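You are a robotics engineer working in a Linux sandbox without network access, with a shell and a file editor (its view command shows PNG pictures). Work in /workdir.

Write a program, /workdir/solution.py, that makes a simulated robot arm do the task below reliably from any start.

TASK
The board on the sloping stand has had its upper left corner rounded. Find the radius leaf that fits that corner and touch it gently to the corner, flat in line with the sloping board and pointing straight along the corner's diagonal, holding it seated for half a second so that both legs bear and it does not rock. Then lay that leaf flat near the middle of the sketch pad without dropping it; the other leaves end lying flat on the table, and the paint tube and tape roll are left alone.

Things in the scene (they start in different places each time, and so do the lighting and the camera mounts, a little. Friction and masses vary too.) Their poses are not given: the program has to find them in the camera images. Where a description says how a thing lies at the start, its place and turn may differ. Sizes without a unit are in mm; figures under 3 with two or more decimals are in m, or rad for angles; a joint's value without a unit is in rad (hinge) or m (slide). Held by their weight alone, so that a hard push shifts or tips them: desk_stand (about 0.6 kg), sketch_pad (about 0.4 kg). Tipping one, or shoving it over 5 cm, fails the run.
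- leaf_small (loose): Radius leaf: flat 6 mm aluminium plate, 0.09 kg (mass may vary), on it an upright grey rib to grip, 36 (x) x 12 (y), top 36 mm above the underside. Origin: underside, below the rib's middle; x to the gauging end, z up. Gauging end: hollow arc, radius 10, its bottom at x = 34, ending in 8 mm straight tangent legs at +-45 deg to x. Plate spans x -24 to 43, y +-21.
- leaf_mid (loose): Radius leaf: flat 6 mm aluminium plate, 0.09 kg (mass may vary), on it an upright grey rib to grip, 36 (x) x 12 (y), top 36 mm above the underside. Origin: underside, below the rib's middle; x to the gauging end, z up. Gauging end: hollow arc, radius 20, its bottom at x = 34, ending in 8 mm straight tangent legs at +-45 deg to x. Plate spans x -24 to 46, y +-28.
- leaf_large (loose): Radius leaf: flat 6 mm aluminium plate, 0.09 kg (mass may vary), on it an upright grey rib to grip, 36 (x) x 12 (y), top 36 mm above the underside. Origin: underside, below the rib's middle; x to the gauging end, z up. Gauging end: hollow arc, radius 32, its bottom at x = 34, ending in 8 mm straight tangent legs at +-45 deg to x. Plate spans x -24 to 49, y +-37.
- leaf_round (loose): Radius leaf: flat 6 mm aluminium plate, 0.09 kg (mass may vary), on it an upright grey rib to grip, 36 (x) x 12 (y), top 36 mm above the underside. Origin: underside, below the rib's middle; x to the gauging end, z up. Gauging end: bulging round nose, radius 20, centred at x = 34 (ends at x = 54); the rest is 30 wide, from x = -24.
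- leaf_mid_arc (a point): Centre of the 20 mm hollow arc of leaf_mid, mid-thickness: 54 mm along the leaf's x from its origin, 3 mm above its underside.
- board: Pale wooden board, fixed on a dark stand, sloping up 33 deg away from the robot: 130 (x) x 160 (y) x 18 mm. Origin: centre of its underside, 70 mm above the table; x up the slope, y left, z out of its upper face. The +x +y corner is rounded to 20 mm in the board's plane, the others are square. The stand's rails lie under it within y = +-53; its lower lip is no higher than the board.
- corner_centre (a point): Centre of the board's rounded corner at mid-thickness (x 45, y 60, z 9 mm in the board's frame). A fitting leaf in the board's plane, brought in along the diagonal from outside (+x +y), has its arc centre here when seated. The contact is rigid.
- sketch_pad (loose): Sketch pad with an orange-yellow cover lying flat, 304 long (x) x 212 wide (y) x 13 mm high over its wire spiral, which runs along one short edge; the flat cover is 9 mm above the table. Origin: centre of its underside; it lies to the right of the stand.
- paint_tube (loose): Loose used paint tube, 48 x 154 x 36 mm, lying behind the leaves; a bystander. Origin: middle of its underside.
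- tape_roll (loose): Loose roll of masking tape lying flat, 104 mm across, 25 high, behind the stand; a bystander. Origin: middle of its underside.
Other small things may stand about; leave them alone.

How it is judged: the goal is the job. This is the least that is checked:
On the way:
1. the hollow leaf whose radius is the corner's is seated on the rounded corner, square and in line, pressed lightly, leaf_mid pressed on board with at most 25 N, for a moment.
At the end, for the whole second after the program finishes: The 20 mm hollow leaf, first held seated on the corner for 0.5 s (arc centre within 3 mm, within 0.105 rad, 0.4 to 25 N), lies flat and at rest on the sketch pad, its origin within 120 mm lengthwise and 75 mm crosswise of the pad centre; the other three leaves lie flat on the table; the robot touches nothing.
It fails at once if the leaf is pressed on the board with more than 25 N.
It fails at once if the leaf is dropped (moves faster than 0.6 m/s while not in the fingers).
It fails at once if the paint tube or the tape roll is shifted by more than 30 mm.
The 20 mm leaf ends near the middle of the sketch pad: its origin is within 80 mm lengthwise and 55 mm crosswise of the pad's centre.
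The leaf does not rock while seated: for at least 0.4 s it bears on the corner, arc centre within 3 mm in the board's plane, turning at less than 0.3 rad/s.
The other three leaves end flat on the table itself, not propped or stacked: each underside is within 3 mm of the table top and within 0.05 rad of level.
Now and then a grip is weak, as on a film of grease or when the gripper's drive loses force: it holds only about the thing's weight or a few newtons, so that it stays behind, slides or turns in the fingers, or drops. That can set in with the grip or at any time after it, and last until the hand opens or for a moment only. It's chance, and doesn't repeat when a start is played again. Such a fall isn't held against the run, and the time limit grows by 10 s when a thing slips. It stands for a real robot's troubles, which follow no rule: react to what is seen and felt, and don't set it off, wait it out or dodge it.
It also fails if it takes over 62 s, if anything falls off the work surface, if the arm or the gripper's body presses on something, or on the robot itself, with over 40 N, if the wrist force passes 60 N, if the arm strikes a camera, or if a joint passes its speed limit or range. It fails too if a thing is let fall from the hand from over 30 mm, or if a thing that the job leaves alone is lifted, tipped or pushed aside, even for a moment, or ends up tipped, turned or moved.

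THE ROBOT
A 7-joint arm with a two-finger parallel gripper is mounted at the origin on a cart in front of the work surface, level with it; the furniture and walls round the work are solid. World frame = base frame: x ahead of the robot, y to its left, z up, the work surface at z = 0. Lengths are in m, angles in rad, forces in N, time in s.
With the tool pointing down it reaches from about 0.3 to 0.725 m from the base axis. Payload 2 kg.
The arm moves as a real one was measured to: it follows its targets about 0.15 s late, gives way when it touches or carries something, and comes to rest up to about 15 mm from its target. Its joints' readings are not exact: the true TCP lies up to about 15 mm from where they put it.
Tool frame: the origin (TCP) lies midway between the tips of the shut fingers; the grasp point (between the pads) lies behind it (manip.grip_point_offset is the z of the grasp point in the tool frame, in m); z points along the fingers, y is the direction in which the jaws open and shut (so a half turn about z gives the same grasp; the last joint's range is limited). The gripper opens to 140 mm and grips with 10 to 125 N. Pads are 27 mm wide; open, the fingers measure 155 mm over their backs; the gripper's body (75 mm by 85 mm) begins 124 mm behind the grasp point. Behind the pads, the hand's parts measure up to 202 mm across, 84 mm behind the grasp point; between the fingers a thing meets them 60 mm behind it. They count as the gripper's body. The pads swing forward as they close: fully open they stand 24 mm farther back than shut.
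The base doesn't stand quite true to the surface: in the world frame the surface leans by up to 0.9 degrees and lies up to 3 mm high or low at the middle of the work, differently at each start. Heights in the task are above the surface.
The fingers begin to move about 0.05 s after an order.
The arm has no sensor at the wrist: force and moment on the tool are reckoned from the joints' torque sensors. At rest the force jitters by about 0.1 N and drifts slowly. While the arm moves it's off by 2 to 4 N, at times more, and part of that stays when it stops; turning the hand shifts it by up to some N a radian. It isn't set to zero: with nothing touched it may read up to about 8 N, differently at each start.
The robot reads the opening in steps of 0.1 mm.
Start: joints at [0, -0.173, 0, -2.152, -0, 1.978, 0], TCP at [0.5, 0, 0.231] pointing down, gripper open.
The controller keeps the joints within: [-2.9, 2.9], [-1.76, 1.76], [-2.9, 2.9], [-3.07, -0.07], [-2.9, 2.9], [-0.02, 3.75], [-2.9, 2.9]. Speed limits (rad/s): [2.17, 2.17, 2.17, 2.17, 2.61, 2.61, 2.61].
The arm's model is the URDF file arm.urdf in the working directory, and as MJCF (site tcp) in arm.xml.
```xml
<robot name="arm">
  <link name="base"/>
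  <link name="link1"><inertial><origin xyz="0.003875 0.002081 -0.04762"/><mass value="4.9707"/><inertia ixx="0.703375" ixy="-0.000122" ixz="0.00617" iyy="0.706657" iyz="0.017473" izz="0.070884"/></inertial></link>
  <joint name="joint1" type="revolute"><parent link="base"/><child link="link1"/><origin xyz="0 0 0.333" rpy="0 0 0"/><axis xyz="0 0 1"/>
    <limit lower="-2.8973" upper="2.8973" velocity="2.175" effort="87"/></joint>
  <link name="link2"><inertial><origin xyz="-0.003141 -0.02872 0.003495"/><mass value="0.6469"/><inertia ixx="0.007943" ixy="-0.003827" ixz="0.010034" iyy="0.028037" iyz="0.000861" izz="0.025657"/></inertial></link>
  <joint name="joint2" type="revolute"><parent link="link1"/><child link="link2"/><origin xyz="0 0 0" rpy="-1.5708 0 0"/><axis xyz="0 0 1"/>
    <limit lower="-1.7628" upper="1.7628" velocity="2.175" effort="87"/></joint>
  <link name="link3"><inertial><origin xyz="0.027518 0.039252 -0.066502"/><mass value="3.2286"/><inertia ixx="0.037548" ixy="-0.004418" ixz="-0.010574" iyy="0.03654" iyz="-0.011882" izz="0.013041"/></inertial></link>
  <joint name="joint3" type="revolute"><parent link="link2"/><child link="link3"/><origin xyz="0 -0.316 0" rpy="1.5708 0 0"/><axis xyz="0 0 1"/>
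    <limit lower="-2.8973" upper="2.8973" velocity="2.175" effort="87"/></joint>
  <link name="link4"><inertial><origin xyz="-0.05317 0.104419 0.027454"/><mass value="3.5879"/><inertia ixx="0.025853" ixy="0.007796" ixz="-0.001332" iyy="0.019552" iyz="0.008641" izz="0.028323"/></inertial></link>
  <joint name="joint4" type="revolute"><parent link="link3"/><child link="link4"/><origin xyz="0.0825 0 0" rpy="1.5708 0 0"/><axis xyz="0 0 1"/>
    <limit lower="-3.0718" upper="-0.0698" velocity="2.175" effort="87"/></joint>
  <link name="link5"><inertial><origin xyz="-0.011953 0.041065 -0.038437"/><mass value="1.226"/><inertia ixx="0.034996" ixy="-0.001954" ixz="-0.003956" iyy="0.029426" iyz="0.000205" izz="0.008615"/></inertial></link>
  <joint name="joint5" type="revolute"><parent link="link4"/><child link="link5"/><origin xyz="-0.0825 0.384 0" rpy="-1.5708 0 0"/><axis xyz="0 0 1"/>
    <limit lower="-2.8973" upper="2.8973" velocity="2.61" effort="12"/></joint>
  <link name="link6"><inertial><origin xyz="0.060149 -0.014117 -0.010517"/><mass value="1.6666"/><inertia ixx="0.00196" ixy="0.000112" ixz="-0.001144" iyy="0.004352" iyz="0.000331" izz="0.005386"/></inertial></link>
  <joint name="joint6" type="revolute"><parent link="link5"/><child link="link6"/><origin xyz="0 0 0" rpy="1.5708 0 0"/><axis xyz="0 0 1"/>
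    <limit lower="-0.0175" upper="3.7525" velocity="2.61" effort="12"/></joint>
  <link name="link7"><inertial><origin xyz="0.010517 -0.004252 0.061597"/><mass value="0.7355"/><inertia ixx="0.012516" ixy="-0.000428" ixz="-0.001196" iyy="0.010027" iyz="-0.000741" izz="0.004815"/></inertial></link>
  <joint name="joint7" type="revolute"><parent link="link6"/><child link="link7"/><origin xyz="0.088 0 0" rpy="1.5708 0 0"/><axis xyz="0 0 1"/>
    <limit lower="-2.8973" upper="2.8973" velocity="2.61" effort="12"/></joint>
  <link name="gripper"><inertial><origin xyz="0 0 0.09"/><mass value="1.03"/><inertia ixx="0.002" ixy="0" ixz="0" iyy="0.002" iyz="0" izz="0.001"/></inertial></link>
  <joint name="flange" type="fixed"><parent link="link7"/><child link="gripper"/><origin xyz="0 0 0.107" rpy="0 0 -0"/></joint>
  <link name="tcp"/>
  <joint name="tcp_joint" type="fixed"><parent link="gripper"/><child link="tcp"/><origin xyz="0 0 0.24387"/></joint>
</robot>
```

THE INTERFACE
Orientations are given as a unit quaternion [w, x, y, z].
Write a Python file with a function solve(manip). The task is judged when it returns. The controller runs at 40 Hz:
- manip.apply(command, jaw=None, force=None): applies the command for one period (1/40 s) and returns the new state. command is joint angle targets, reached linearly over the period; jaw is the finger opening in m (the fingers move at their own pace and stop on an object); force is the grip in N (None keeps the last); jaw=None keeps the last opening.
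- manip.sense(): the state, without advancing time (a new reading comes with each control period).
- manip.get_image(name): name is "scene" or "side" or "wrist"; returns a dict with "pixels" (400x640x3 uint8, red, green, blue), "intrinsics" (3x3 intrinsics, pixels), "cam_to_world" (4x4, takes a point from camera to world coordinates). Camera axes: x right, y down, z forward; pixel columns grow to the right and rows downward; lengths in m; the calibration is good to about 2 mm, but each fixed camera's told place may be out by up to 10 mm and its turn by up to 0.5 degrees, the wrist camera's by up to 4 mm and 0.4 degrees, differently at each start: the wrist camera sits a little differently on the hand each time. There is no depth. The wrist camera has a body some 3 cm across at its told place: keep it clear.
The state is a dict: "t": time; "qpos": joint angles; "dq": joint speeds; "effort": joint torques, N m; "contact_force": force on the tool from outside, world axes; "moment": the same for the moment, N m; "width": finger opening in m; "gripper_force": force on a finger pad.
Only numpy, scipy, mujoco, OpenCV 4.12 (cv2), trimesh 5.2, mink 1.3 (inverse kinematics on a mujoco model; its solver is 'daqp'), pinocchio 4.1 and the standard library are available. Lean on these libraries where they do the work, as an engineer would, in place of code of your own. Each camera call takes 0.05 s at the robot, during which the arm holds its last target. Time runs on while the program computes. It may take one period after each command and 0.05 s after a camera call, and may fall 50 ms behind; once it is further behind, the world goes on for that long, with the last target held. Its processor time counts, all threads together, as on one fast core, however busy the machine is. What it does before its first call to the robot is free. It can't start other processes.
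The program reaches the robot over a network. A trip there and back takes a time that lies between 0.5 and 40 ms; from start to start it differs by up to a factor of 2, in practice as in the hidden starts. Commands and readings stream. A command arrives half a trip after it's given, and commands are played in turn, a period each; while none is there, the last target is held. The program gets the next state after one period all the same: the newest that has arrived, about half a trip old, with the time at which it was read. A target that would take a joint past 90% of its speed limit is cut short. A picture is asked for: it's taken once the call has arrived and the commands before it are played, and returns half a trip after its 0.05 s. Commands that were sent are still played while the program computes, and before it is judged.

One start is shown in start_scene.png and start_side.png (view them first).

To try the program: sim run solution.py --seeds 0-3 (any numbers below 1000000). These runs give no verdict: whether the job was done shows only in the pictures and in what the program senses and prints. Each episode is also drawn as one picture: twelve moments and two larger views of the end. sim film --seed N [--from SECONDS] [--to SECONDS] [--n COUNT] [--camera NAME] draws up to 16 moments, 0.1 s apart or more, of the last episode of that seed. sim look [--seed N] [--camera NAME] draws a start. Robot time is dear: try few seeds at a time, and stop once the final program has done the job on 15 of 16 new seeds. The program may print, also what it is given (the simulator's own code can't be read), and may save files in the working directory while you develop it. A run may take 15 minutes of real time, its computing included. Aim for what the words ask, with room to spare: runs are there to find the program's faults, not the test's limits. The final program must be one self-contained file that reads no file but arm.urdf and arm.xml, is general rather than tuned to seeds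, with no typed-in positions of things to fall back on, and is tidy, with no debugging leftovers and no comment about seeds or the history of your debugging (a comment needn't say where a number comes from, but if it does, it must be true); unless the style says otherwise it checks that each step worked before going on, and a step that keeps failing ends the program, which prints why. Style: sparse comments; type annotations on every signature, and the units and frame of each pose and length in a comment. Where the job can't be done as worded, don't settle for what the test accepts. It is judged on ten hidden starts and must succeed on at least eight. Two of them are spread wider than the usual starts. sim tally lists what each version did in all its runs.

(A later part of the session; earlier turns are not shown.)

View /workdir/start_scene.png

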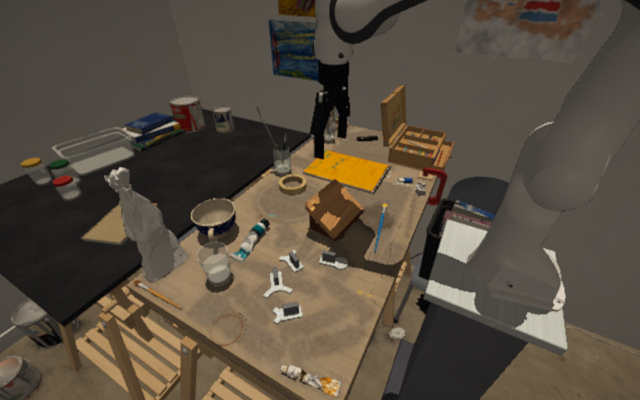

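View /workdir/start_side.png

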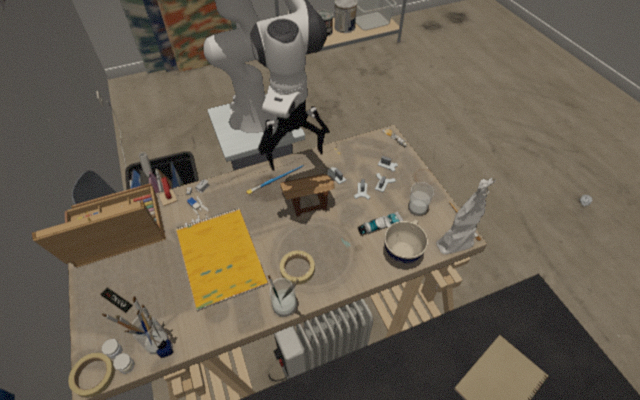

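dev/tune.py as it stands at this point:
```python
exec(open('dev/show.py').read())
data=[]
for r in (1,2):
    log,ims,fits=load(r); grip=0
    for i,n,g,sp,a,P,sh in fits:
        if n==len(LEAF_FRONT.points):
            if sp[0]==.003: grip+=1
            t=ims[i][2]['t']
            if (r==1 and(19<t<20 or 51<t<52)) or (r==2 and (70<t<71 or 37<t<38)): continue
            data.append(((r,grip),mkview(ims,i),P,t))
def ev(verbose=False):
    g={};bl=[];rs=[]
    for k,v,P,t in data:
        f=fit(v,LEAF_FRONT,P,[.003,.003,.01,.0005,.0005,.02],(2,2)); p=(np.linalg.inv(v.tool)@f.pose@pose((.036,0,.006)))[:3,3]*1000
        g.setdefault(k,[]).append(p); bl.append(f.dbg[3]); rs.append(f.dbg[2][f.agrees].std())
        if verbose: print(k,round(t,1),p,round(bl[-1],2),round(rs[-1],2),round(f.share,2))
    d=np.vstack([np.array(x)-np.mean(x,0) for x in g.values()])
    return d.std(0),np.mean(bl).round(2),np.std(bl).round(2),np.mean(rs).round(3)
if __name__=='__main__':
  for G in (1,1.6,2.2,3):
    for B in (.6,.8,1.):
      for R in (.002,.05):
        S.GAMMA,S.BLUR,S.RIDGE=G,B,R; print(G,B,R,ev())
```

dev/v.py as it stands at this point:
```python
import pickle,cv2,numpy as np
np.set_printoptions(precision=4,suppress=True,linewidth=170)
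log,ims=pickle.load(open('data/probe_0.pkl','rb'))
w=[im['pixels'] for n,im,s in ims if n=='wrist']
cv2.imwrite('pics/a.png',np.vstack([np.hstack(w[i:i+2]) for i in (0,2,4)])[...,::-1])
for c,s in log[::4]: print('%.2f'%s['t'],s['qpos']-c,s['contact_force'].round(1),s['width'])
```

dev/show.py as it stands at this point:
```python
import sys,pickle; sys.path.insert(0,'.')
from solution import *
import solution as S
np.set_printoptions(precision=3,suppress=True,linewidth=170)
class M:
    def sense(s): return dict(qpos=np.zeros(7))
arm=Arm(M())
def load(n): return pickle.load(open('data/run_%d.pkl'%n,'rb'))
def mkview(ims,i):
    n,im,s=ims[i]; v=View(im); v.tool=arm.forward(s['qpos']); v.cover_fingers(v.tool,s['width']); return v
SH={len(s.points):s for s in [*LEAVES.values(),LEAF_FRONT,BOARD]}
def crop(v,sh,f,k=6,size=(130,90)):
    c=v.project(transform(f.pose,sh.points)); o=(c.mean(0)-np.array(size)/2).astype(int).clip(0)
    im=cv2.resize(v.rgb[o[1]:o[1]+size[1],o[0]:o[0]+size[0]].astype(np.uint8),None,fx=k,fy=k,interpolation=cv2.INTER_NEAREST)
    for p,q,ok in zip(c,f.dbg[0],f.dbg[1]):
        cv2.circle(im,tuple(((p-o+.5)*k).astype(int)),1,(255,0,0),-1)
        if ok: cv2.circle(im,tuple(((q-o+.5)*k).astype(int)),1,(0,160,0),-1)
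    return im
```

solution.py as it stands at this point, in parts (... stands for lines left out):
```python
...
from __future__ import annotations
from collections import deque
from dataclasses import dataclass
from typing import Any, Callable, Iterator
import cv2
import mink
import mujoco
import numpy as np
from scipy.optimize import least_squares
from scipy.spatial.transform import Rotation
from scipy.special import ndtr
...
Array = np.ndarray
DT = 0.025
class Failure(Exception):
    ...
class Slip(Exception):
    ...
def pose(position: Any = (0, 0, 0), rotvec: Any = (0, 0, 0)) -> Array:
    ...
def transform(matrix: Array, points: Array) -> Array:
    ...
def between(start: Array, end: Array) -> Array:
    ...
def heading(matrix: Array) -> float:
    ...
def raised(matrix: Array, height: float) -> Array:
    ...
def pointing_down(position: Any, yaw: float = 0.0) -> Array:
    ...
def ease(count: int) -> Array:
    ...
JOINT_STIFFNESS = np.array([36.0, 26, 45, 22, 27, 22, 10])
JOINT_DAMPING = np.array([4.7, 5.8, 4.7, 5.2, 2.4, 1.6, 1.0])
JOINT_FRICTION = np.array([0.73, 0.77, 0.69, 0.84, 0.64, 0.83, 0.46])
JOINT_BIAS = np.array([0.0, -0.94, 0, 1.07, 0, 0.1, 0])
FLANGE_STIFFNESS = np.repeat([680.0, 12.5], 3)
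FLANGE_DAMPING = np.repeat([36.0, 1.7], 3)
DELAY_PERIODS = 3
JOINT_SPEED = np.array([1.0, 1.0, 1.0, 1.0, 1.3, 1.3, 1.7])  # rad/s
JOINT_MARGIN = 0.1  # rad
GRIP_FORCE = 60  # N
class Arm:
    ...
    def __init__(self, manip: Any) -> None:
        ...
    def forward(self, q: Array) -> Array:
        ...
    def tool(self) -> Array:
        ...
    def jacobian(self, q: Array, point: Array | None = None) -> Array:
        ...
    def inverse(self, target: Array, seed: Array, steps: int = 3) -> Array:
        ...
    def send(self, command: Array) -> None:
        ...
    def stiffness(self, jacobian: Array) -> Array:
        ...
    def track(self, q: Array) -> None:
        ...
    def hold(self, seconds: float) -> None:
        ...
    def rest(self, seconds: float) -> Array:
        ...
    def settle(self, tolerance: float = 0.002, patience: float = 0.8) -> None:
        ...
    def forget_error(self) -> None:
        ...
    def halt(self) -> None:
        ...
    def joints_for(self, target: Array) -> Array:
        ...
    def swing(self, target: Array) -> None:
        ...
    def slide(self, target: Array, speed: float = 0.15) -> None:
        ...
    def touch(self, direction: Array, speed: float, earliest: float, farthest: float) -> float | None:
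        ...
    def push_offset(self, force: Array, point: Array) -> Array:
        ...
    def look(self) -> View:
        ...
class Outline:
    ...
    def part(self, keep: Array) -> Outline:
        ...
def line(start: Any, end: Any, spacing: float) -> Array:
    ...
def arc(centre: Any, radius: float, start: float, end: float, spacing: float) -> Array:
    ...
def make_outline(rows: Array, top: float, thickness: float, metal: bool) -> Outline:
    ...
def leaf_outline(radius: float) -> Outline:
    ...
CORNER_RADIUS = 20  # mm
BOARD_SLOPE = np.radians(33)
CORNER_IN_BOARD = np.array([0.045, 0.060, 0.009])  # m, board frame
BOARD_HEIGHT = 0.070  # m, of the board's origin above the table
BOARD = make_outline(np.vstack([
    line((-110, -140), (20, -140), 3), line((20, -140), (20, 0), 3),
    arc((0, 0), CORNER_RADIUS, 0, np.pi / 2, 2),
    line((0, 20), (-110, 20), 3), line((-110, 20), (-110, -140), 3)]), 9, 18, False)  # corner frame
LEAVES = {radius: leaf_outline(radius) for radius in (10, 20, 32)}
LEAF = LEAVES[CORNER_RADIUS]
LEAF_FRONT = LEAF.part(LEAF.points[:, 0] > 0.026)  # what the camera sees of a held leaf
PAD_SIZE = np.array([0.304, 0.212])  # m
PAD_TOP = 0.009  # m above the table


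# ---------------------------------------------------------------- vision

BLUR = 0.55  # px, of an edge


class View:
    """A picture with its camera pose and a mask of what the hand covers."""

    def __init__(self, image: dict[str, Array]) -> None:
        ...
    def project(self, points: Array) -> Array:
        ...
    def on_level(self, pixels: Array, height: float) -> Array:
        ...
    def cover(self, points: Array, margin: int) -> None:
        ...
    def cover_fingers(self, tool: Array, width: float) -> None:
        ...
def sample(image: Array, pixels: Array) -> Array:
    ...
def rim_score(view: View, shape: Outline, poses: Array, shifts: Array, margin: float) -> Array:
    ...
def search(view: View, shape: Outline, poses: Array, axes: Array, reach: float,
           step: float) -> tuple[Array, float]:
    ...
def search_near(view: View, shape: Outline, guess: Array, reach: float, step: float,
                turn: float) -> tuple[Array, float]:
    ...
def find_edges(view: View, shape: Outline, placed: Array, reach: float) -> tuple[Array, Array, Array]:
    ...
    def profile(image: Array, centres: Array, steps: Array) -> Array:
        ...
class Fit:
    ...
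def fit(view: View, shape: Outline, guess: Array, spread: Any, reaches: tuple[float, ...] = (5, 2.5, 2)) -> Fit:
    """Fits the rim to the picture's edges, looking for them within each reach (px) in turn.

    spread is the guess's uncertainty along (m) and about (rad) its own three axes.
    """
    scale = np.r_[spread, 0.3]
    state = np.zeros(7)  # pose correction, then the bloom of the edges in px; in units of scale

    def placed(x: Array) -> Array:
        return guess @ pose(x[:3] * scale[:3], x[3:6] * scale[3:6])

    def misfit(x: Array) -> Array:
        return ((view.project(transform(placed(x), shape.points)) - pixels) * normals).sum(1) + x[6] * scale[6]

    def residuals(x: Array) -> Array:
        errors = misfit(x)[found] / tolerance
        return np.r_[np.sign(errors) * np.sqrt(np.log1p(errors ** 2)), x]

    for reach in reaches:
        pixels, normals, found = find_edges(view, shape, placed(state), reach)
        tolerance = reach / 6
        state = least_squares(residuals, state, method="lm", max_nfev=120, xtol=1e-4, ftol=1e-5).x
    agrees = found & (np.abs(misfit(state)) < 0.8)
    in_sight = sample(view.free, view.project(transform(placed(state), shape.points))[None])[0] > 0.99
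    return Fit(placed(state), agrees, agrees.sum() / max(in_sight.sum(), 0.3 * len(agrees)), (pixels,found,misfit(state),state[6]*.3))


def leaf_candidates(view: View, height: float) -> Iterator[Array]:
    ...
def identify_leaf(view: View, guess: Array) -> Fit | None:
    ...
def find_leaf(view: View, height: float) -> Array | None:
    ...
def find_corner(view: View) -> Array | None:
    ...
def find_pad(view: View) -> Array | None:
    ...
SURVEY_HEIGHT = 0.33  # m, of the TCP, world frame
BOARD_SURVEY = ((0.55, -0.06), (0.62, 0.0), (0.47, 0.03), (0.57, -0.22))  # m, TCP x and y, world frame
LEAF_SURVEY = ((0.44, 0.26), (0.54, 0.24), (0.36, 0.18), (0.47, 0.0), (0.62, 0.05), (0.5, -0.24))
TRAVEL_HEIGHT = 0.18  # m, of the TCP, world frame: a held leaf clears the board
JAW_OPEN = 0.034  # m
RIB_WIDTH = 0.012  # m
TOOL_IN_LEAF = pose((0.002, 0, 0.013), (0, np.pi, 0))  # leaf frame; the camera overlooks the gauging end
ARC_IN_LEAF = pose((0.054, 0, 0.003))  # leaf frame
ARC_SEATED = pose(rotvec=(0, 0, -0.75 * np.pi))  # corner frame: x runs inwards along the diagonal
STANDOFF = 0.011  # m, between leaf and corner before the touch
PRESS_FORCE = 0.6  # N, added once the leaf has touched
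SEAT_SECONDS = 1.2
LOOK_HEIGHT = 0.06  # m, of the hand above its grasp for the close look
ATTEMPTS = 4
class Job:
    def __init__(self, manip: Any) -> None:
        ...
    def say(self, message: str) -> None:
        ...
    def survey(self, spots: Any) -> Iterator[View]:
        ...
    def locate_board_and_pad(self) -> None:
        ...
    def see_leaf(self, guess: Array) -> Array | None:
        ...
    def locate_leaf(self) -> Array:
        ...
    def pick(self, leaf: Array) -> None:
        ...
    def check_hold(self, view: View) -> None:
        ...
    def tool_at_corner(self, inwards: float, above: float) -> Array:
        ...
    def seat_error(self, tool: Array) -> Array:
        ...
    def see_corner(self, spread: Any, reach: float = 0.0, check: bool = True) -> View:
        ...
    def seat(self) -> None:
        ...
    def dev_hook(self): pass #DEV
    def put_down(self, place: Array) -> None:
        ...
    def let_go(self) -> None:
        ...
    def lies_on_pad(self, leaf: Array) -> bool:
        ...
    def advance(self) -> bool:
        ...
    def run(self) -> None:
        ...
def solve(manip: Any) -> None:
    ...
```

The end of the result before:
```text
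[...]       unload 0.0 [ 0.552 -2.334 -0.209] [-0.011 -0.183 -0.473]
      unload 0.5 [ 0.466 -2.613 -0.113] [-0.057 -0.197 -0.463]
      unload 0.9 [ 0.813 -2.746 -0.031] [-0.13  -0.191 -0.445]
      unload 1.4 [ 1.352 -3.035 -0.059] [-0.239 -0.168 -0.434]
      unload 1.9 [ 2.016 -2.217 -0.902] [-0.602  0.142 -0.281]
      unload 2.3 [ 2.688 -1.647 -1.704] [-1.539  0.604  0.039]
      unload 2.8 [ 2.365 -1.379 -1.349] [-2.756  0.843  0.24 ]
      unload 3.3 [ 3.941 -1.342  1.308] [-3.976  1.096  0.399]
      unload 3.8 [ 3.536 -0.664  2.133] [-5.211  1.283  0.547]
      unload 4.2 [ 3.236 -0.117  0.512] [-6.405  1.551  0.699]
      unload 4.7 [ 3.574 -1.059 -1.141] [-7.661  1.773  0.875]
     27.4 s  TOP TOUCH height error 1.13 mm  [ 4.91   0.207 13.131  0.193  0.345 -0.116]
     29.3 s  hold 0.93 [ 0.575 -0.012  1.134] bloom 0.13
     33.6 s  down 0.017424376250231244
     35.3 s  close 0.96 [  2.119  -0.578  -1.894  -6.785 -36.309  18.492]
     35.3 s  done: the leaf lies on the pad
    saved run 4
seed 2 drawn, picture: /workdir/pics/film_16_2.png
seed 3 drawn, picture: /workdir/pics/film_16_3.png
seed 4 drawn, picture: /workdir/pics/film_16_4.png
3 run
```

```bash
cd /workdir; sim film --seed 2 --from 22 --to 28 --n 9 --camera wrist; sim film --seed 4 --from 7.2 --to 9.4 --n 12 --camera wrist; python - <<'E'
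exec(open('dev/show.py').read())
out=[]
for r,ts in((5,(21.0,21.8,24.9,25.8,27.4,39.5)),(4,(11.7,12.4,15.9))):
    log,ims,fits=load(r)
    for t in ts:
        i,n,g,sp,a,P,sh=[f for f in fits if abs(ims[f[0]][2]['t']-t)<.15][0]
        v=mkview(ims,i); f=fit(v,SH[n],g,sp,*a); out.append(crop(v,SH[n],f,5,(128,80)))
cv2.imwrite('pics/a.png',np.vstack([np.hstack(out[i:i+3]) for i in(0,3,6)])[...,::-1])
for c,s in log[::2]:
    if 7.2<s['t']<9.2: print('%.2f'%s['t'],s['width'],round(s['gripper_force'],1),s['contact_force'],arm.forward(s['qpos'])[:3,3]*1000)
E
```

View /workdir/pics/a.png

```text
picture: /workdir/pics/part_0_2.png
picture: /workdir/pics/part_1_4.png
7.22 0.009432000000000001 61.2 [ 1.489 -1.271 -0.875] [546.195 245.34   18.858]
7.28 0.009432000000000001 61.2 [ 1.044 -1.447 -0.848] [545.762 245.173  18.451]
7.33 0.009432000000000001 61.3 [ 1.962 -0.531  0.645] [545.584 245.063  18.307]
7.38 0.009432000000000001 61.6 [ 1.593 -0.062  2.876] [545.574 245.051  18.299]
7.42 0.011266000000000002 17.5 [ 0.831 -0.582 -0.937] [545.577 245.042  18.291]
7.53 0.011921000000000001 1.8 [ 0.41  -0.779 -1.45 ] [545.55  244.999  18.258]
7.58 0.011921000000000001 1.7 [ 0.391 -0.689 -1.613] [545.533 245.011  18.253]
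7.63 0.011921000000000001 1.6 [ 0.385 -0.924 -1.733] [545.535 245.021  18.253]
7.68 0.011921000000000001 1.6 [-0.001 -1.375 -1.663] [545.542 245.062  18.311]
7.73 0.011921000000000001 1.6 [ 0.325 -1.045 -1.417] [545.534 244.996  18.227]
7.78 0.011921000000000001 1.6 [ 1.501 -0.675 -2.338] [545.453 244.934  18.164]
7.83 0.011921000000000001 1.6 [ 2.169 -0.435 -2.108] [545.365 244.895  18.081]
7.88 0.011921000000000001 1.6 [ 2.795 -0.152 -2.204] [545.257 244.812  18.005]
7.93 0.011921000000000001 1.6 [ 1.343  0.876 -1.365] [545.109 244.697  17.866]
7.98 0.011921000000000001 1.6 [ 1.369  0.79  -1.656] [545.041 244.684  17.827]
8.03 0.011921000000000001 1.7 [ 1.498  1.223 -0.387] [544.832 244.569  17.546]
8.08 0.011921000000000001 1.7 [ 0.426  0.092 -1.568] [544.577 244.475  16.797]
8.13 0.011921000000000001 1.6 [ 0.473 -0.431 -2.312] [544.2   244.257  15.924]
8.18 0.011921000000000001 1.6 [ 0.54  -0.117 -1.021] [543.942 244.094  15.191]
8.23 0.012445000000000001 2.9 [-0.162  1.43   3.117] [543.7   244.065  14.654]
8.28 0.012445000000000001 2.4 [-0.456  0.814  3.386] [543.758 244.269  14.672]
8.33 0.012445000000000001 1.9 [-0.875  1.493  3.248] [543.786 244.352  14.649]
8.38 0.012445000000000001 2.5 [-0.268  0.789  3.798] [543.851 244.464  14.638]
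8.43 0.016244 3.7 [-1.694  1.809  6.142] [543.84  244.579  14.542]
8.48 0.028558000000000004 1.8 [-1.331  0.989  2.812] [543.604 244.703  14.349]
8.53 0.033798 3.7 [-2.184  0.552  5.606] [543.545 244.684  14.055]
8.58 0.033929 3.1 [-1.315 -0.716  4.56 ] [543.577 244.745  14.053]
8.63 0.033929 3.0 [-1.35  -1.259  4.496] [543.588 244.734  14.047]
8.68 0.033929 3.0 [-1.08  -1.119  4.572] [543.613 244.752  14.08 ]
8.73 0.033929 3.2 [-1.222 -1.35   4.577] [543.606 244.747  14.076]
8.78 0.033929 0.1 [-0.159 -1.226 -0.541] [543.833 244.855  14.406]
8.83 0.03406 0.0 [-0.831 -4.138 -2.266] [544.107 244.875  14.998]
8.88 0.03406 0.0 [ 0.849 -1.05  -0.449] [544.385 244.915  16.539]
8.93 0.03406 0.0 [-1.678 -2.629 -2.874] [544.627 244.969  19.48 ]
8.98 0.03406 0.0 [ 0.456 -1.032 -3.083] [544.877 245.044  24.02 ]
9.03 0.03406 0.0 [-1.444 -2.482 -2.695] [545.101 245.14   30.009]
9.08 0.03406 0.0 [-1.162 -1.578 -0.505] [545.3   245.194  37.062]
9.13 0.03406 0.0 [-0.389 -0.142 -0.599] [545.38  245.195  44.585]
9.18 0.03406 0.0 [-1.657 -0.556 -0.115] [545.38  245.158  52.056]
```

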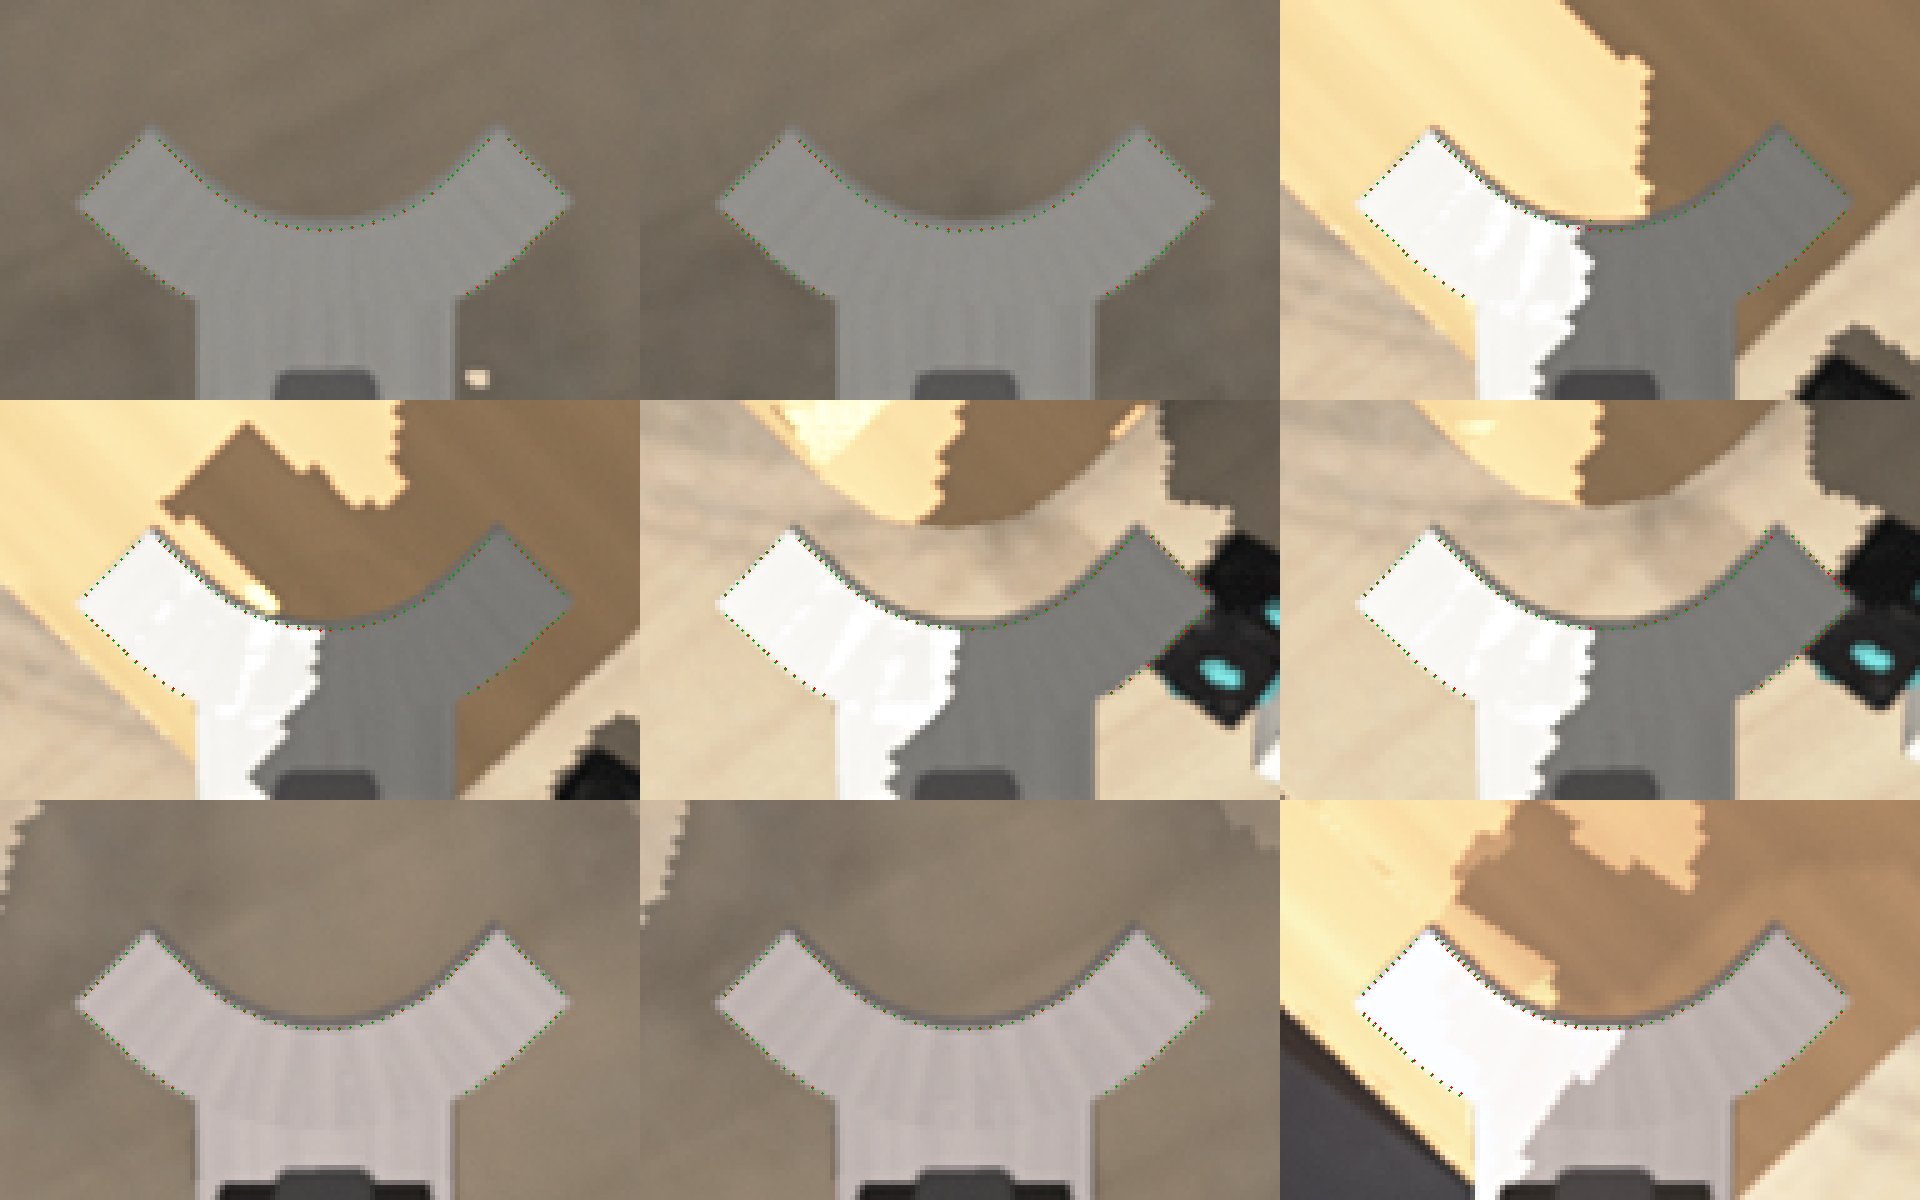

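View /workdir/pics/part_0_2.png

View /workdir/pics/part_1_4.png

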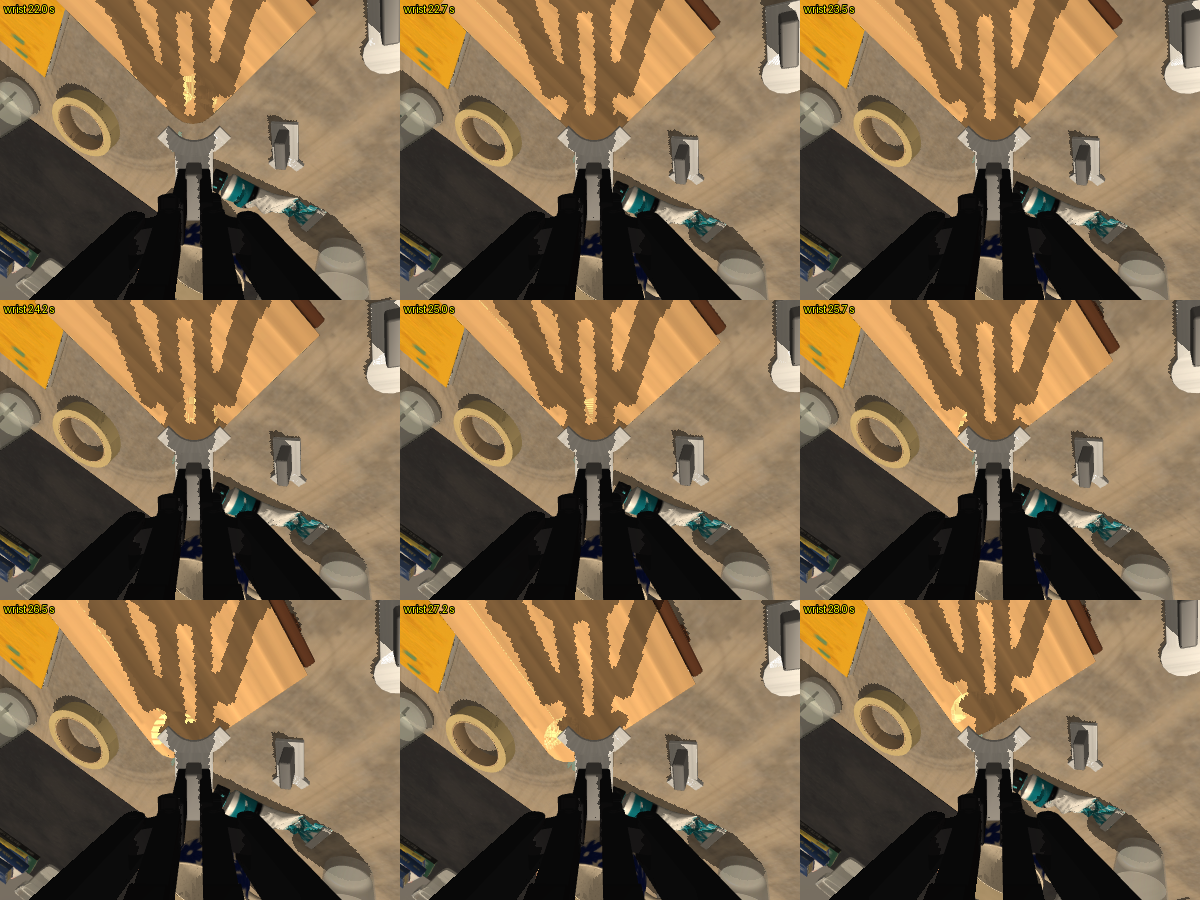

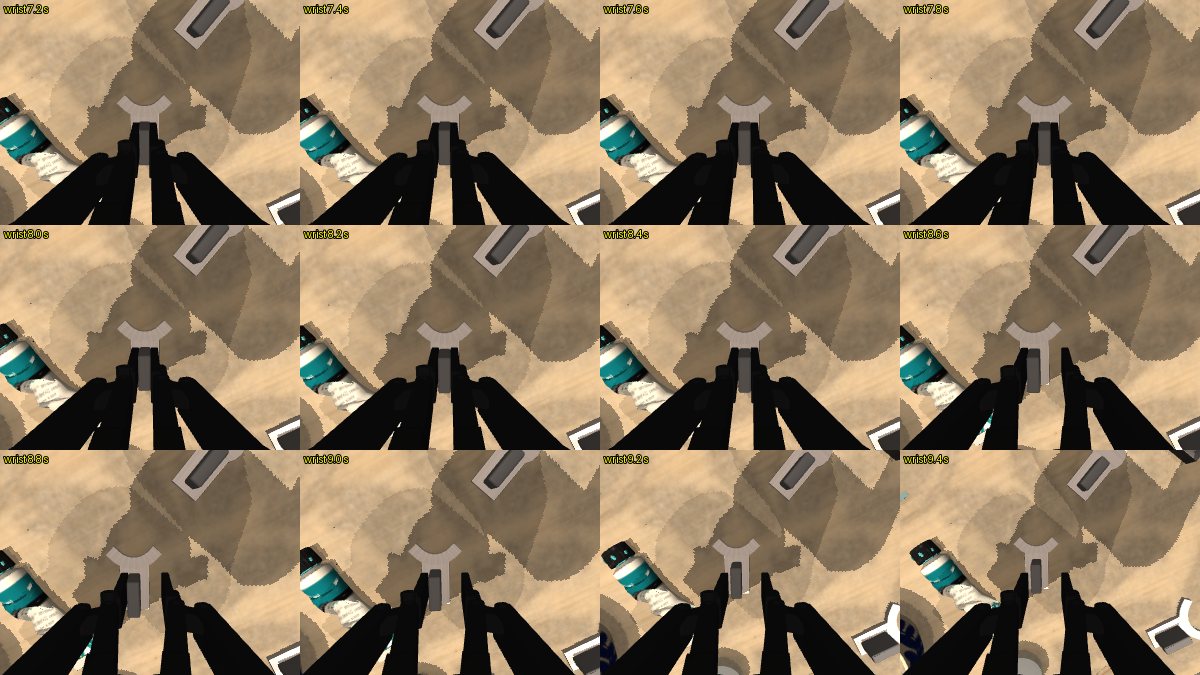

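```bash
cd /workdir; python - <<'E'
exec(open('dev/ed.py').read())
sub(("    scale = np.r_[spread, 0.3]\n    state = np.zeros(7)  # pose correction, then the bloom of the edges in px; in units of scale",
"    scale = np.r_[spread, SB0, SB1]\n    state = np.zeros(8)  # in units of scale: pose correction, bloom (px) of all and of overexposed edges"),
("normals).sum(1) + x[6] * scale[6]","normals).sum(1) + bloom @ (x[6:] * scale[6:])"),
("        tolerance = reach / 6\n","        inside = sample(view.rgb, (pixels - 2 * normals)[None])[0].max(axis=1)\n        bloom = np.c_[np.ones(len(pixels)), np.clip((inside - LO) / (HI-LO), 0, 1)]\n        tolerance = reach / 6\n"),
("state[6]*.3","state[6]*SB0,state[7]*SB1"),
("BLUR = 0.55","SB0,SB1,LO,HI=.3,.3,225,250\nBLUR = 0.55"))
E
cat > dev/tune.py <<'E'
exec(open('dev/show.py').read())
data=[]
for r in (1,2,3,4,5):
    log,ims,fits=load(r); grip=0
    for i,n,g,sp,a,P,sh in fits:
        if n<110 and n not in SH or n==len(LEAF_FRONT.points):
            if sp[0]==.003: grip+=1
            t=ims[i][2]['t']
            if (r==1 and(19<t<20 or 51<t<52)) or (r==2 and (70<t<71 or 37<t<38 or 11<t<12)): continue
            data.append(((r,grip),mkview(ims,i),P,t))
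def ev(verbose=False,shape=LEAF_FRONT):
    g={};bl=[];rs=[]
    for k,v,P,t in data:
        f=fit(v,shape,P,[.003,.003,.01,.0005,.0005,.02],(2,2)); p=(np.linalg.inv(v.tool)@f.pose@pose((.036,0,.006)))[:3,3]*1000
        g.setdefault(k,[]).append(p); bl.append(f.dbg[3:]); rs.append(f.dbg[2][f.agrees].std())
        if verbose: print(k,round(t,1),p,np.round(bl[-1],2),round(rs[-1],2),round(f.share,2))
    d=np.vstack([np.array(x)-np.mean(x,0) for x in g.values()])
    return d.std(0),abs(d[:,2]).max().round(2),np.mean([np.mean(x,0)[2] for x in g.values()]).round(2),np.mean(bl,0),np.std(bl,0),np.mean(rs).round(3)
E
python - <<'E'
exec(open('dev/tune.py').read())
print(len(data))
for p in ((.3,1e-4,225,250),(.3,.3,225,250),(.3,.3,200,250),(.3,.3,245,255),(.05,.3,225,250),(.02,.3,180,255),(.3,.3,100,255)):
    S.SB0,S.SB1,S.LO,S.HI=p; print(p,ev())
S.SB0,S.SB1,S.LO,S.HI=.3,.3,225,250
L=LEAF_FRONT; inner=((np.array([.054,0,.006])-L.points)*L.normals).sum(1)>0
print('no arc',ev(shape=L.part(~inner|(abs(L.points[:,1])>.012))))
print('outer',ev(shape=L.part(~inner)))
for B in(.45,.5,.6): S.BLUR=B; print(B,ev())
S.BLUR=.55
ev(True)
E
```

```text
59
(0.3, 0.0001, 225, 250) (array([0.153, 0.143, 0.439]), np.float64(1.1), np.float64(6.44), array([0.108, 0.   ]), array([0.086, 0.   ]), np.float64(0.123))
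(0.3, 0.3, 225, 250) (array([0.156, 0.145, 0.431]), np.float64(1.05), np.float64(6.52), array([0.048, 0.138]), array([0.059, 0.085]), np.float64(0.108))
(0.3, 0.3, 200, 250) (array([0.158, 0.146, 0.434]), np.float64(1.06), np.float64(6.53), array([0.048, 0.133]), array([0.058, 0.085]), np.float64(0.108))
(0.3, 0.3, 245, 255) (array([0.159, 0.144, 0.442]), np.float64(1.11), np.float64(6.48), array([0.065, 0.128]), array([0.053, 0.109]), np.float64(0.112))
(0.05, 0.3, 225, 250) (array([0.142, 0.144, 0.376]), np.float64(0.91), np.float64(6.44), array([0.009, 0.167]), array([0.013, 0.095]), np.float64(0.109))
(0.02, 0.3, 180, 255) (array([0.139, 0.144, 0.362]), np.float64(0.91), np.float64(6.43), array([0.002, 0.173]), array([0.003, 0.098]), np.float64(0.109))
(0.3, 0.3, 100, 255) (array([0.157, 0.146, 0.432]), np.float64(1.09), np.float64(6.52), array([0.015, 0.155]), array([0.088, 0.118]), np.float64(0.11))
no arc (array([0.156, 0.143, 0.423]), np.float64(1.02), np.float64(6.57), array([0.051, 0.143]), array([0.06 , 0.087]), np.float64(0.105))
outer (array([0.148, 0.14 , 0.444]), np.float64(1.07), np.float64(6.1), array([0.03 , 0.058]), array([0.024, 0.046]), np.float64(0.108))
0.45 (array([0.142, 0.134, 0.386]), np.float64(0.93), np.float64(7.05), array([0.067, 0.129]), array([0.058, 0.084]), np.float64(0.104))
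0.5 (array([0.145, 0.141, 0.378]), np.float64(0.99), np.float64(6.78), array([0.058, 0.133]), array([0.056, 0.083]), np.float64(0.106))
0.6 (array([0.167, 0.149, 0.488]), np.float64(1.43), np.float64(6.24), array([0.035, 0.141]), array([0.067, 0.089]), np.float64(0.111))
(1, 1) 8.0 [-35.331   4.297   6.359] [0.07 0.2 ] 0.15 0.95
(1, 1) 8.8 [-35.326   4.282   6.223] [0.03 0.18] 0.14 0.89
(1, 1) 12.4 [-35.44    3.818   6.823] [0.04 0.04] 0.12 0.93
(1, 1) 13.4 [-35.385   4.077   6.173] [0.04 0.01] 0.08 0.97
(1, 1) 15.0 [-35.464   4.061   6.168] [0.02 0.12] 0.08 0.96
(1, 2) 28.0 [-35.661   4.296   8.248] [0.1  0.21] 0.09 0.92
(1, 2) 28.7 [-35.779   4.294   7.879] [0.08 0.09] 0.13 0.85
(1, 2) 32.3 [-36.231   3.656   7.059] [-0.06  0.11] 0.08 0.97
(1, 3) 40.3 [-35.417   4.326   8.263] [0.02 0.33] 0.1 0.95
(1, 3) 41.0 [-35.388   4.297   8.368] [0.02 0.21] 0.15 0.86
(1, 3) 44.6 [-35.837   3.661   7.309] [-0.07  0.09] 0.11 0.98
(1, 3) 45.6 [-35.544   3.985   7.826] [-0.01  0.14] 0.1 0.96
(1, 3) 47.2 [-35.515   4.02    8.054] [0.08 0.08] 0.1 0.96
(1, 4) 60.2 [-36.18    4.361   6.63 ] [0.07 0.15] 0.12 0.93
(1, 4) 61.0 [-36.14    4.369   6.669] [0.08 0.11] 0.11 0.87
(2, 1) 7.2 [-36.053   0.561   6.123] [0.11 0.11] 0.16 1.0
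(2, 1) 8.0 [-36.184   0.596   5.627] [0.12 0.12] 0.1 1.0
(2, 2) 18.9 [-36.212   0.541   7.717] [0.13 0.13] 0.13 1.0
(2, 2) 19.7 [-36.375   0.608   7.101] [0.13 0.13] 0.1 1.0
(2, 2) 22.9 [-36.163   0.46    7.272] [0.06 0.1 ] 0.13 0.71
(2, 2) 23.8 [-36.208   0.304   7.609] [0.06 0.14] 0.08 0.97
(2, 2) 25.4 [-36.309   0.312   7.668] [0.02 0.26] 0.1 0.91
(2, 3) 33.4 [-36.259   0.489   6.036] [0.11 0.11] 0.11 1.0
(2, 3) 34.2 [-36.397   0.523   5.46 ] [0.11 0.11] 0.09 0.99
(2, 4) 45.0 [-36.439   0.542   6.432] [0.14 0.15] 0.16 1.0
(2, 4) 45.8 [-36.465   0.608   6.133] [0.16 0.16] 0.09 1.0
(2, 4) 49.1 [-36.358   0.462   5.413] [-0.03  0.18] 0.11 0.93
(2, 4) 50.1 [-36.55    0.308   5.475] [-0.04  0.17] 0.1 0.95
(2, 4) 51.7 [-36.603   0.326   6.001] [-0.04  0.22] 0.12 0.93
(2, 5) 59.6 [-36.093   0.544   5.985] [0.11 0.11] 0.15 1.0
(2, 5) 60.3 [-36.089   0.563   5.994] [0.14 0.14] 0.13 1.0
(2, 5) 63.7 [-35.774   0.504   6.061] [0.03 0.22] 0.11 0.91
(2, 5) 64.7 [-35.901   0.319   6.33 ] [0.04 0.19] 0.08 0.88
(2, 5) 66.3 [-35.991   0.34    6.602] [-0.01  0.28] 0.11 0.89
(2, 6) 78.9 [-36.302   0.502   6.402] [0.13 0.14] 0.15 1.0
(2, 6) 79.6 [-36.353   0.523   6.27 ] [0.16 0.16] 0.09 1.0
(3, 1) 8.2 [-32.94    0.451   5.666] [-0.02  0.24] 0.13 1.0
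(3, 1) 9.0 [-32.803   0.418   6.295] [0.08 0.17] 0.08 0.86
(3, 1) 12.2 [-32.975   0.58    5.363] [ 0.01 -0.02] 0.08 0.86
(3, 1) 13.2 [-32.847   0.426   5.851] [-0.02  0.08] 0.12 0.85
(3, 1) 14.8 [-33.073   0.563   5.641] [0.08 0.08] 0.1 0.89
(3, 1) 29.0 [-33.326   0.479   5.516] [0.11 0.03] 0.13 0.87
(4, 1) 7.5 [-32.997   1.322   6.658] [0.01 0.  ] 0.08 1.0
(4, 2) 11.7 [-33.462   1.402   6.991] [0.04 0.  ] 0.08 1.0
(4, 2) 12.4 [-33.479   1.415   6.862] [0.03 0.  ] 0.08 1.0
(4, 2) 14.8 [-33.691   1.057   5.808] [0.01 0.31] 0.08 0.99
(4, 2) 15.9 [-33.723   1.376   5.836] [0.01 0.31] 0.08 1.0
(4, 2) 17.5 [-33.776   1.341   5.937] [0.02 0.22] 0.1 0.93
(4, 2) 29.3 [-34.042   1.354   5.897] [-0.02  0.24] 0.09 0.92
(5, 1) 7.2 [-34.114   1.826   7.707] [0.11 0.  ] 0.09 1.0
(5, 1) 8.0 [-33.994   1.819   7.933] [0.1 0. ] 0.09 1.0
(5, 1) 11.1 [-34.617   1.63    6.232] [-0.01  0.2 ] 0.11 1.0
(5, 1) 12.1 [-34.2     1.766   7.238] [0.07 0.19] 0.08 0.88
(5, 2) 21.0 [-34.069   1.823   6.678] [0.06 0.  ] 0.1 1.0
(5, 2) 21.8 [-34.006   1.834   6.654] [0.03 0.  ] 0.12 1.0
(5, 2) 24.9 [-34.455   1.619   5.555] [-0.01  0.2 ] 0.09 0.98
(5, 2) 25.8 [-34.22    2.038   6.136] [0.03 0.16] 0.08 0.99
(5, 2) 27.4 [-34.539   1.569   4.782] [-0.03  0.17] 0.13 0.96
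(5, 2) 39.5 [-34.631   1.539   4.751] [-0.04  0.17] 0.16 0.97
```

```bash
cd /workdir; python - <<'E'
s=open('dev/show.py').read()
s=s.replace("v.tool=arm.forward(s['qpos']);","v.tool=v.camera@np.linalg.inv(HE);").replace("def mkview","_l,_i=pickle.load(open('data/probe_0.pkl','rb')); HE=np.linalg.inv(arm.forward(_i[2][2]['qpos']))@_i[2][1]['cam_to_world']\ndef mkview")
open('dev/show.py','w').write(s)
E
python - <<'E'
exec(open('dev/tune.py').read())
for p in ((.3,1e-4,225,250),(.3,.3,225,250),(.05,.3,200,250),(.02,.3,180,255),(.02,.1,180,255)):
  for B in (.5,.55):
    S.BLUR=B;S.SB0,S.SB1,S.LO,S.HI=p; print(p,B,ev())
S.SB0,S.SB1,S.LO,S.HI=.04,.3,190,255; S.BLUR=.53
ev(True)
for r in (3,4,5):
    log,ims,fits=load(r)
    for n,im,s in ims: print(r,round(s['t'],1),between(HE,np.linalg.inv(arm.forward(s['qpos']))@im['cam_to_world'])*1000)
E
```

```text
(0.3, 0.0001, 225, 250) 0.5 (array([0.095, 0.094, 0.365]), np.float64(0.8), np.float64(6.7), array([0.119, 0.   ]), array([0.085, 0.   ]), np.float64(0.12))
(0.3, 0.0001, 225, 250) 0.55 (array([0.111, 0.099, 0.424]), np.float64(1.1), np.float64(6.43), array([0.108, 0.   ]), array([0.086, 0.   ]), np.float64(0.123))
(0.3, 0.3, 225, 250) 0.5 (array([0.098, 0.097, 0.357]), np.float64(0.88), np.float64(6.77), array([0.058, 0.133]), array([0.056, 0.083]), np.float64(0.106))
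(0.3, 0.3, 225, 250) 0.55 (array([0.111, 0.101, 0.414]), np.float64(1.01), np.float64(6.51), array([0.048, 0.138]), array([0.059, 0.085]), np.float64(0.108))
(0.05, 0.3, 200, 250) 0.5 (array([0.085, 0.097, 0.312]), np.float64(0.68), np.float64(6.68), array([0.011, 0.165]), array([0.013, 0.096]), np.float64(0.107))
(0.05, 0.3, 200, 250) 0.55 (array([0.098, 0.1  , 0.364]), np.float64(0.93), np.float64(6.43), array([0.009, 0.162]), array([0.013, 0.097]), np.float64(0.108))
(0.02, 0.3, 180, 255) 0.5 (array([0.08 , 0.096, 0.29 ]), np.float64(0.64), np.float64(6.65), array([0.002, 0.179]), array([0.003, 0.097]), np.float64(0.107))
(0.02, 0.3, 180, 255) 0.55 (array([0.094, 0.1  , 0.346]), np.float64(0.92), np.float64(6.42), array([0.002, 0.173]), array([0.003, 0.098]), np.float64(0.109))
(0.02, 0.1, 180, 255) 0.5 (array([0.084, 0.095, 0.305]), np.float64(0.72), np.float64(6.44), array([0.005, 0.103]), array([0.003, 0.07 ]), np.float64(0.114))
(0.02, 0.1, 180, 255) 0.55 (array([0.096, 0.099, 0.358]), np.float64(0.95), np.float64(6.2), array([0.005, 0.1  ]), array([0.003, 0.068]), np.float64(0.115))
(1, 1) 8.0 [-35.372   4.283   6.221] [0.02 0.23] 0.14 0.95
(1, 1) 8.8 [-35.294   4.279   6.427] [0.01 0.25] 0.14 0.91
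(1, 1) 12.4 [-35.219   4.11    6.875] [0.   0.09] 0.13 0.93
(1, 1) 13.4 [-35.348   4.075   6.27 ] [0.   0.06] 0.09 0.97
(1, 1) 15.0 [-35.409   4.012   6.159] [0.   0.13] 0.08 0.96
(1, 2) 28.0 [-35.738   4.279   8.   ] [0.03 0.23] 0.09 0.92
(1, 2) 28.7 [-35.833   4.292   7.591] [0.02 0.1 ] 0.13 0.85
(1, 2) 32.3 [-35.947   4.006   7.118] [-0.    0.03] 0.08 0.97
(1, 3) 40.3 [-35.409   4.303   8.223] [0.   0.35] 0.1 0.95
(1, 3) 41.0 [-35.386   4.281   8.322] [0.01 0.22] 0.16 0.86
(1, 3) 44.6 [-35.643   3.944   7.353] [-0. -0.] 0.11 0.98
(1, 3) 45.6 [-35.492   3.997   7.982] [0.   0.11] 0.11 0.96
(1, 3) 47.2 [-35.463   3.961   8.094] [0.   0.17] 0.1 0.96
(1, 4) 60.2 [-36.25    4.341   6.38 ] [0.02 0.18] 0.11 0.93
(1, 4) 61.0 [-36.218   4.327   6.407] [0.02 0.12] 0.12 0.87
(2, 1) 7.2 [-36.028   0.542   6.181] [0.   0.23] 0.16 1.0
(2, 1) 8.0 [-36.176   0.598   5.598] [0.   0.24] 0.1 1.0
(2, 2) 18.9 [-36.188   0.527   7.733] [0.   0.28] 0.13 1.0
(2, 2) 19.7 [-36.344   0.595   7.132] [0.   0.27] 0.09 1.0
(2, 2) 22.9 [-36.271   0.31    7.405] [0.01 0.14] 0.13 0.71
(2, 2) 23.8 [-36.251   0.312   7.471] [0.02 0.16] 0.09 0.97
(2, 2) 25.4 [-36.264   0.274   7.7  ] [0.   0.27] 0.11 0.91
(2, 3) 33.4 [-36.228   0.466   6.073] [0.   0.22] 0.11 1.0
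(2, 3) 34.2 [-36.374   0.528   5.562] [0.   0.23] 0.09 1.0
(2, 4) 45.0 [-36.397   0.529   6.483] [0.   0.29] 0.15 1.0
(2, 4) 45.8 [-36.456   0.583   6.22 ] [0.01 0.32] 0.09 1.0
(2, 4) 49.1 [-36.547   0.283   5.738] [-0.01  0.14] 0.11 0.93
(2, 4) 50.1 [-36.569   0.282   5.654] [-0.01  0.12] 0.11 0.95
(2, 4) 51.7 [-36.515   0.286   6.104] [-0.01  0.2 ] 0.12 0.93
(2, 5) 59.6 [-36.061   0.526   5.986] [0.   0.23] 0.15 1.0
(2, 5) 60.3 [-36.054   0.569   6.124] [0.   0.28] 0.13 1.0
(2, 5) 63.7 [-35.984   0.306   6.237] [0.01 0.21] 0.1 0.91
(2, 5) 64.7 [-35.991   0.298   6.277] [0.01 0.21] 0.08 0.88
(2, 5) 66.3 [-35.94    0.297   6.67 ] [-0.    0.27] 0.11 0.89
(2, 6) 78.9 [-36.272   0.473   6.542] [0.   0.28] 0.14 1.0
(2, 6) 79.6 [-36.343   0.523   6.273] [0.01 0.31] 0.09 1.0
(3, 1) 8.2 [-32.908   0.447   5.829] [-0.    0.23] 0.13 0.99
(3, 1) 9.0 [-32.808   0.393   6.145] [0.02 0.22] 0.09 0.86
(3, 1) 12.2 [-33.014   0.388   5.602] [ 0.   -0.01] 0.08 0.86
(3, 1) 13.2 [-32.962   0.366   5.918] [-0.    0.05] 0.11 0.85
(3, 1) 14.8 [-33.036   0.354   5.604] [0.02 0.14] 0.11 0.88
(3, 1) 29.0 [-33.012   0.386   5.596] [0.02 0.13] 0.14 0.87
(4, 1) 7.5 [-32.945   1.264   6.777] [0.   0.02] 0.08 1.0
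(4, 2) 11.7 [-33.473   1.409   6.858] [0.01 0.06] 0.08 1.0
(4, 2) 12.4 [-33.5     1.386   6.724] [0.01 0.01] 0.07 1.0
(4, 2) 14.8 [-33.67    1.413   5.899] [0.   0.34] 0.09 0.99
(4, 2) 15.9 [-33.705   1.367   5.899] [0.   0.33] 0.08 1.0
(4, 2) 17.5 [-33.783   1.336   5.968] [0.   0.23] 0.1 0.93
(4, 2) 29.3 [-33.793   1.344   6.006] [-0.01  0.23] 0.09 0.93
(5, 1) 7.2 [-34.21    1.792   7.27 ] [0.03 0.  ] 0.09 1.0
(5, 1) 8.0 [-34.134   1.787   7.437] [0.03 0.  ] 0.1 1.0
(5, 1) 11.1 [-34.38    1.67    6.331] [-0.    0.19] 0.11 1.0
(5, 1) 12.1 [-34.246   1.715   6.916] [0.02 0.23] 0.09 0.88
(5, 2) 21.0 [-34.117   1.81    6.392] [0.02 0.  ] 0.1 1.0
(5, 2) 21.8 [-34.049   1.797   6.532] [0.01 0.  ] 0.11 1.0
(5, 2) 24.9 [-34.202   1.692   5.714] [-0.   0.2] 0.09 0.98
(5, 2) 25.8 [-34.14    1.716   6.041] [0.01 0.17] 0.09 0.99
(5, 2) 27.4 [-34.488   1.547   4.972] [-0.    0.15] 0.13 0.93
(5, 2) 39.5 [-34.481   1.535   5.036] [-0.01  0.15] 0.16 0.97
3 0.9 [-0.013  0.037 -0.031 -0.124  0.011 -0.016]
3 2.7 [-0.123  0.081  0.031  0.042 -0.096  0.299]
3 6.2 [-0.023  0.021 -0.    -0.01  -0.003 -0.013]
3 8.2 [-0.012  0.019 -0.006  0.003 -0.012 -0.039]
3 9.0 [-0.033 -0.033  0.104  0.062  0.081  0.024]
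3 12.2 [-0.077  0.    -0.187 -0.403 -0.496 -0.052]
3 13.2 [-0.087  0.088  0.018 -0.158  0.137 -0.538]
3 14.8 [-0.149 -0.043  0.016  0.097 -0.229  0.287]
3 19.3 [-0.02   0.005 -0.001  0.009 -0.028  0.007]
3 29.0 [-0.097 -0.113 -0.051  0.823 -0.018  0.019]
3 35.0 [-0.001 -0.019  0.123  0.129  0.197 -0.027]
4 0.9 [ 0.004  0.027 -0.006 -0.07   0.003 -0.048]
4 2.6 [-0.122  0.079  0.022 -0.04  -0.07   0.304]
4 5.4 [-0.005  0.002 -0.013  0.003 -0.007 -0.003]
4 7.5 [-0.046 -0.019  0.004  0.008 -0.041  0.034]
4 9.7 [-0.015 -0.019  0.064  0.088  0.063  0.001]
4 11.7 [-0.001 -0.009  0.015  0.041  0.033 -0.023]
4 12.4 [-0.018 -0.009  0.004  0.014 -0.03   0.015]
4 14.8 [ 0.233  0.116  0.009  0.458  0.534 -0.369]
4 15.9 [-0.007  0.004  0.003  0.006  0.001  0.   ]
4 17.5 [-0.014  0.007  0.007 -0.03   0.073  0.025]
4 22.1 [-0.004  0.01   0.001 -0.031  0.014 -0.012]
4 29.3 [-0.061 -0.098 -0.09   0.466  0.252 -0.081]
4 35.3 [-0.228  0.1   -0.018 -0.088 -0.296 -0.129]
5 0.9 [-0.001  0.028 -0.02  -0.092 -0.008 -0.024]
5 2.6 [-0.118  0.068  0.041  0.03  -0.088  0.249]
5 5.3 [ 0.007  0.007  0.004 -0.004  0.031  0.008]
5 7.2 [-0.022 -0.009  0.006  0.035 -0.007  0.019]
5 8.0 [-0.024  0.011  0.102  0.021  0.013 -0.004]
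5 11.1 [ 0.019 -0.086 -0.166  0.504  0.069  0.072]
5 12.1 [-0.037 -0.023  0.008  0.034 -0.004 -0.02 ]
5 19.1 [ 0.002 -0.037  0.471  0.13   0.088 -0.074]
5 21.0 [-0.009 -0.011  0.011  0.058  0.028 -0.045]
5 21.8 [-0.02   0.001  0.026 -0.032 -0.025 -0.008]
5 24.9 [ 0.092 -0.066 -0.206  0.594 -0.099  0.35 ]
5 25.8 [-0.229 -0.071 -0.024  0.133 -0.361  0.122]
5 27.4 [-0.021 -0.003  0.002  0.012 -0.014 -0.023]
5 31.9 [-0.018  0.017  0.004 -0.014 -0.025  0.002]
5 39.5 [-0.035 -0.017 -0.037  0.228  0.074  0.22 ]
5 45.3 [-0.005 -0.032  0.14   0.066  0.219  0.031]
```

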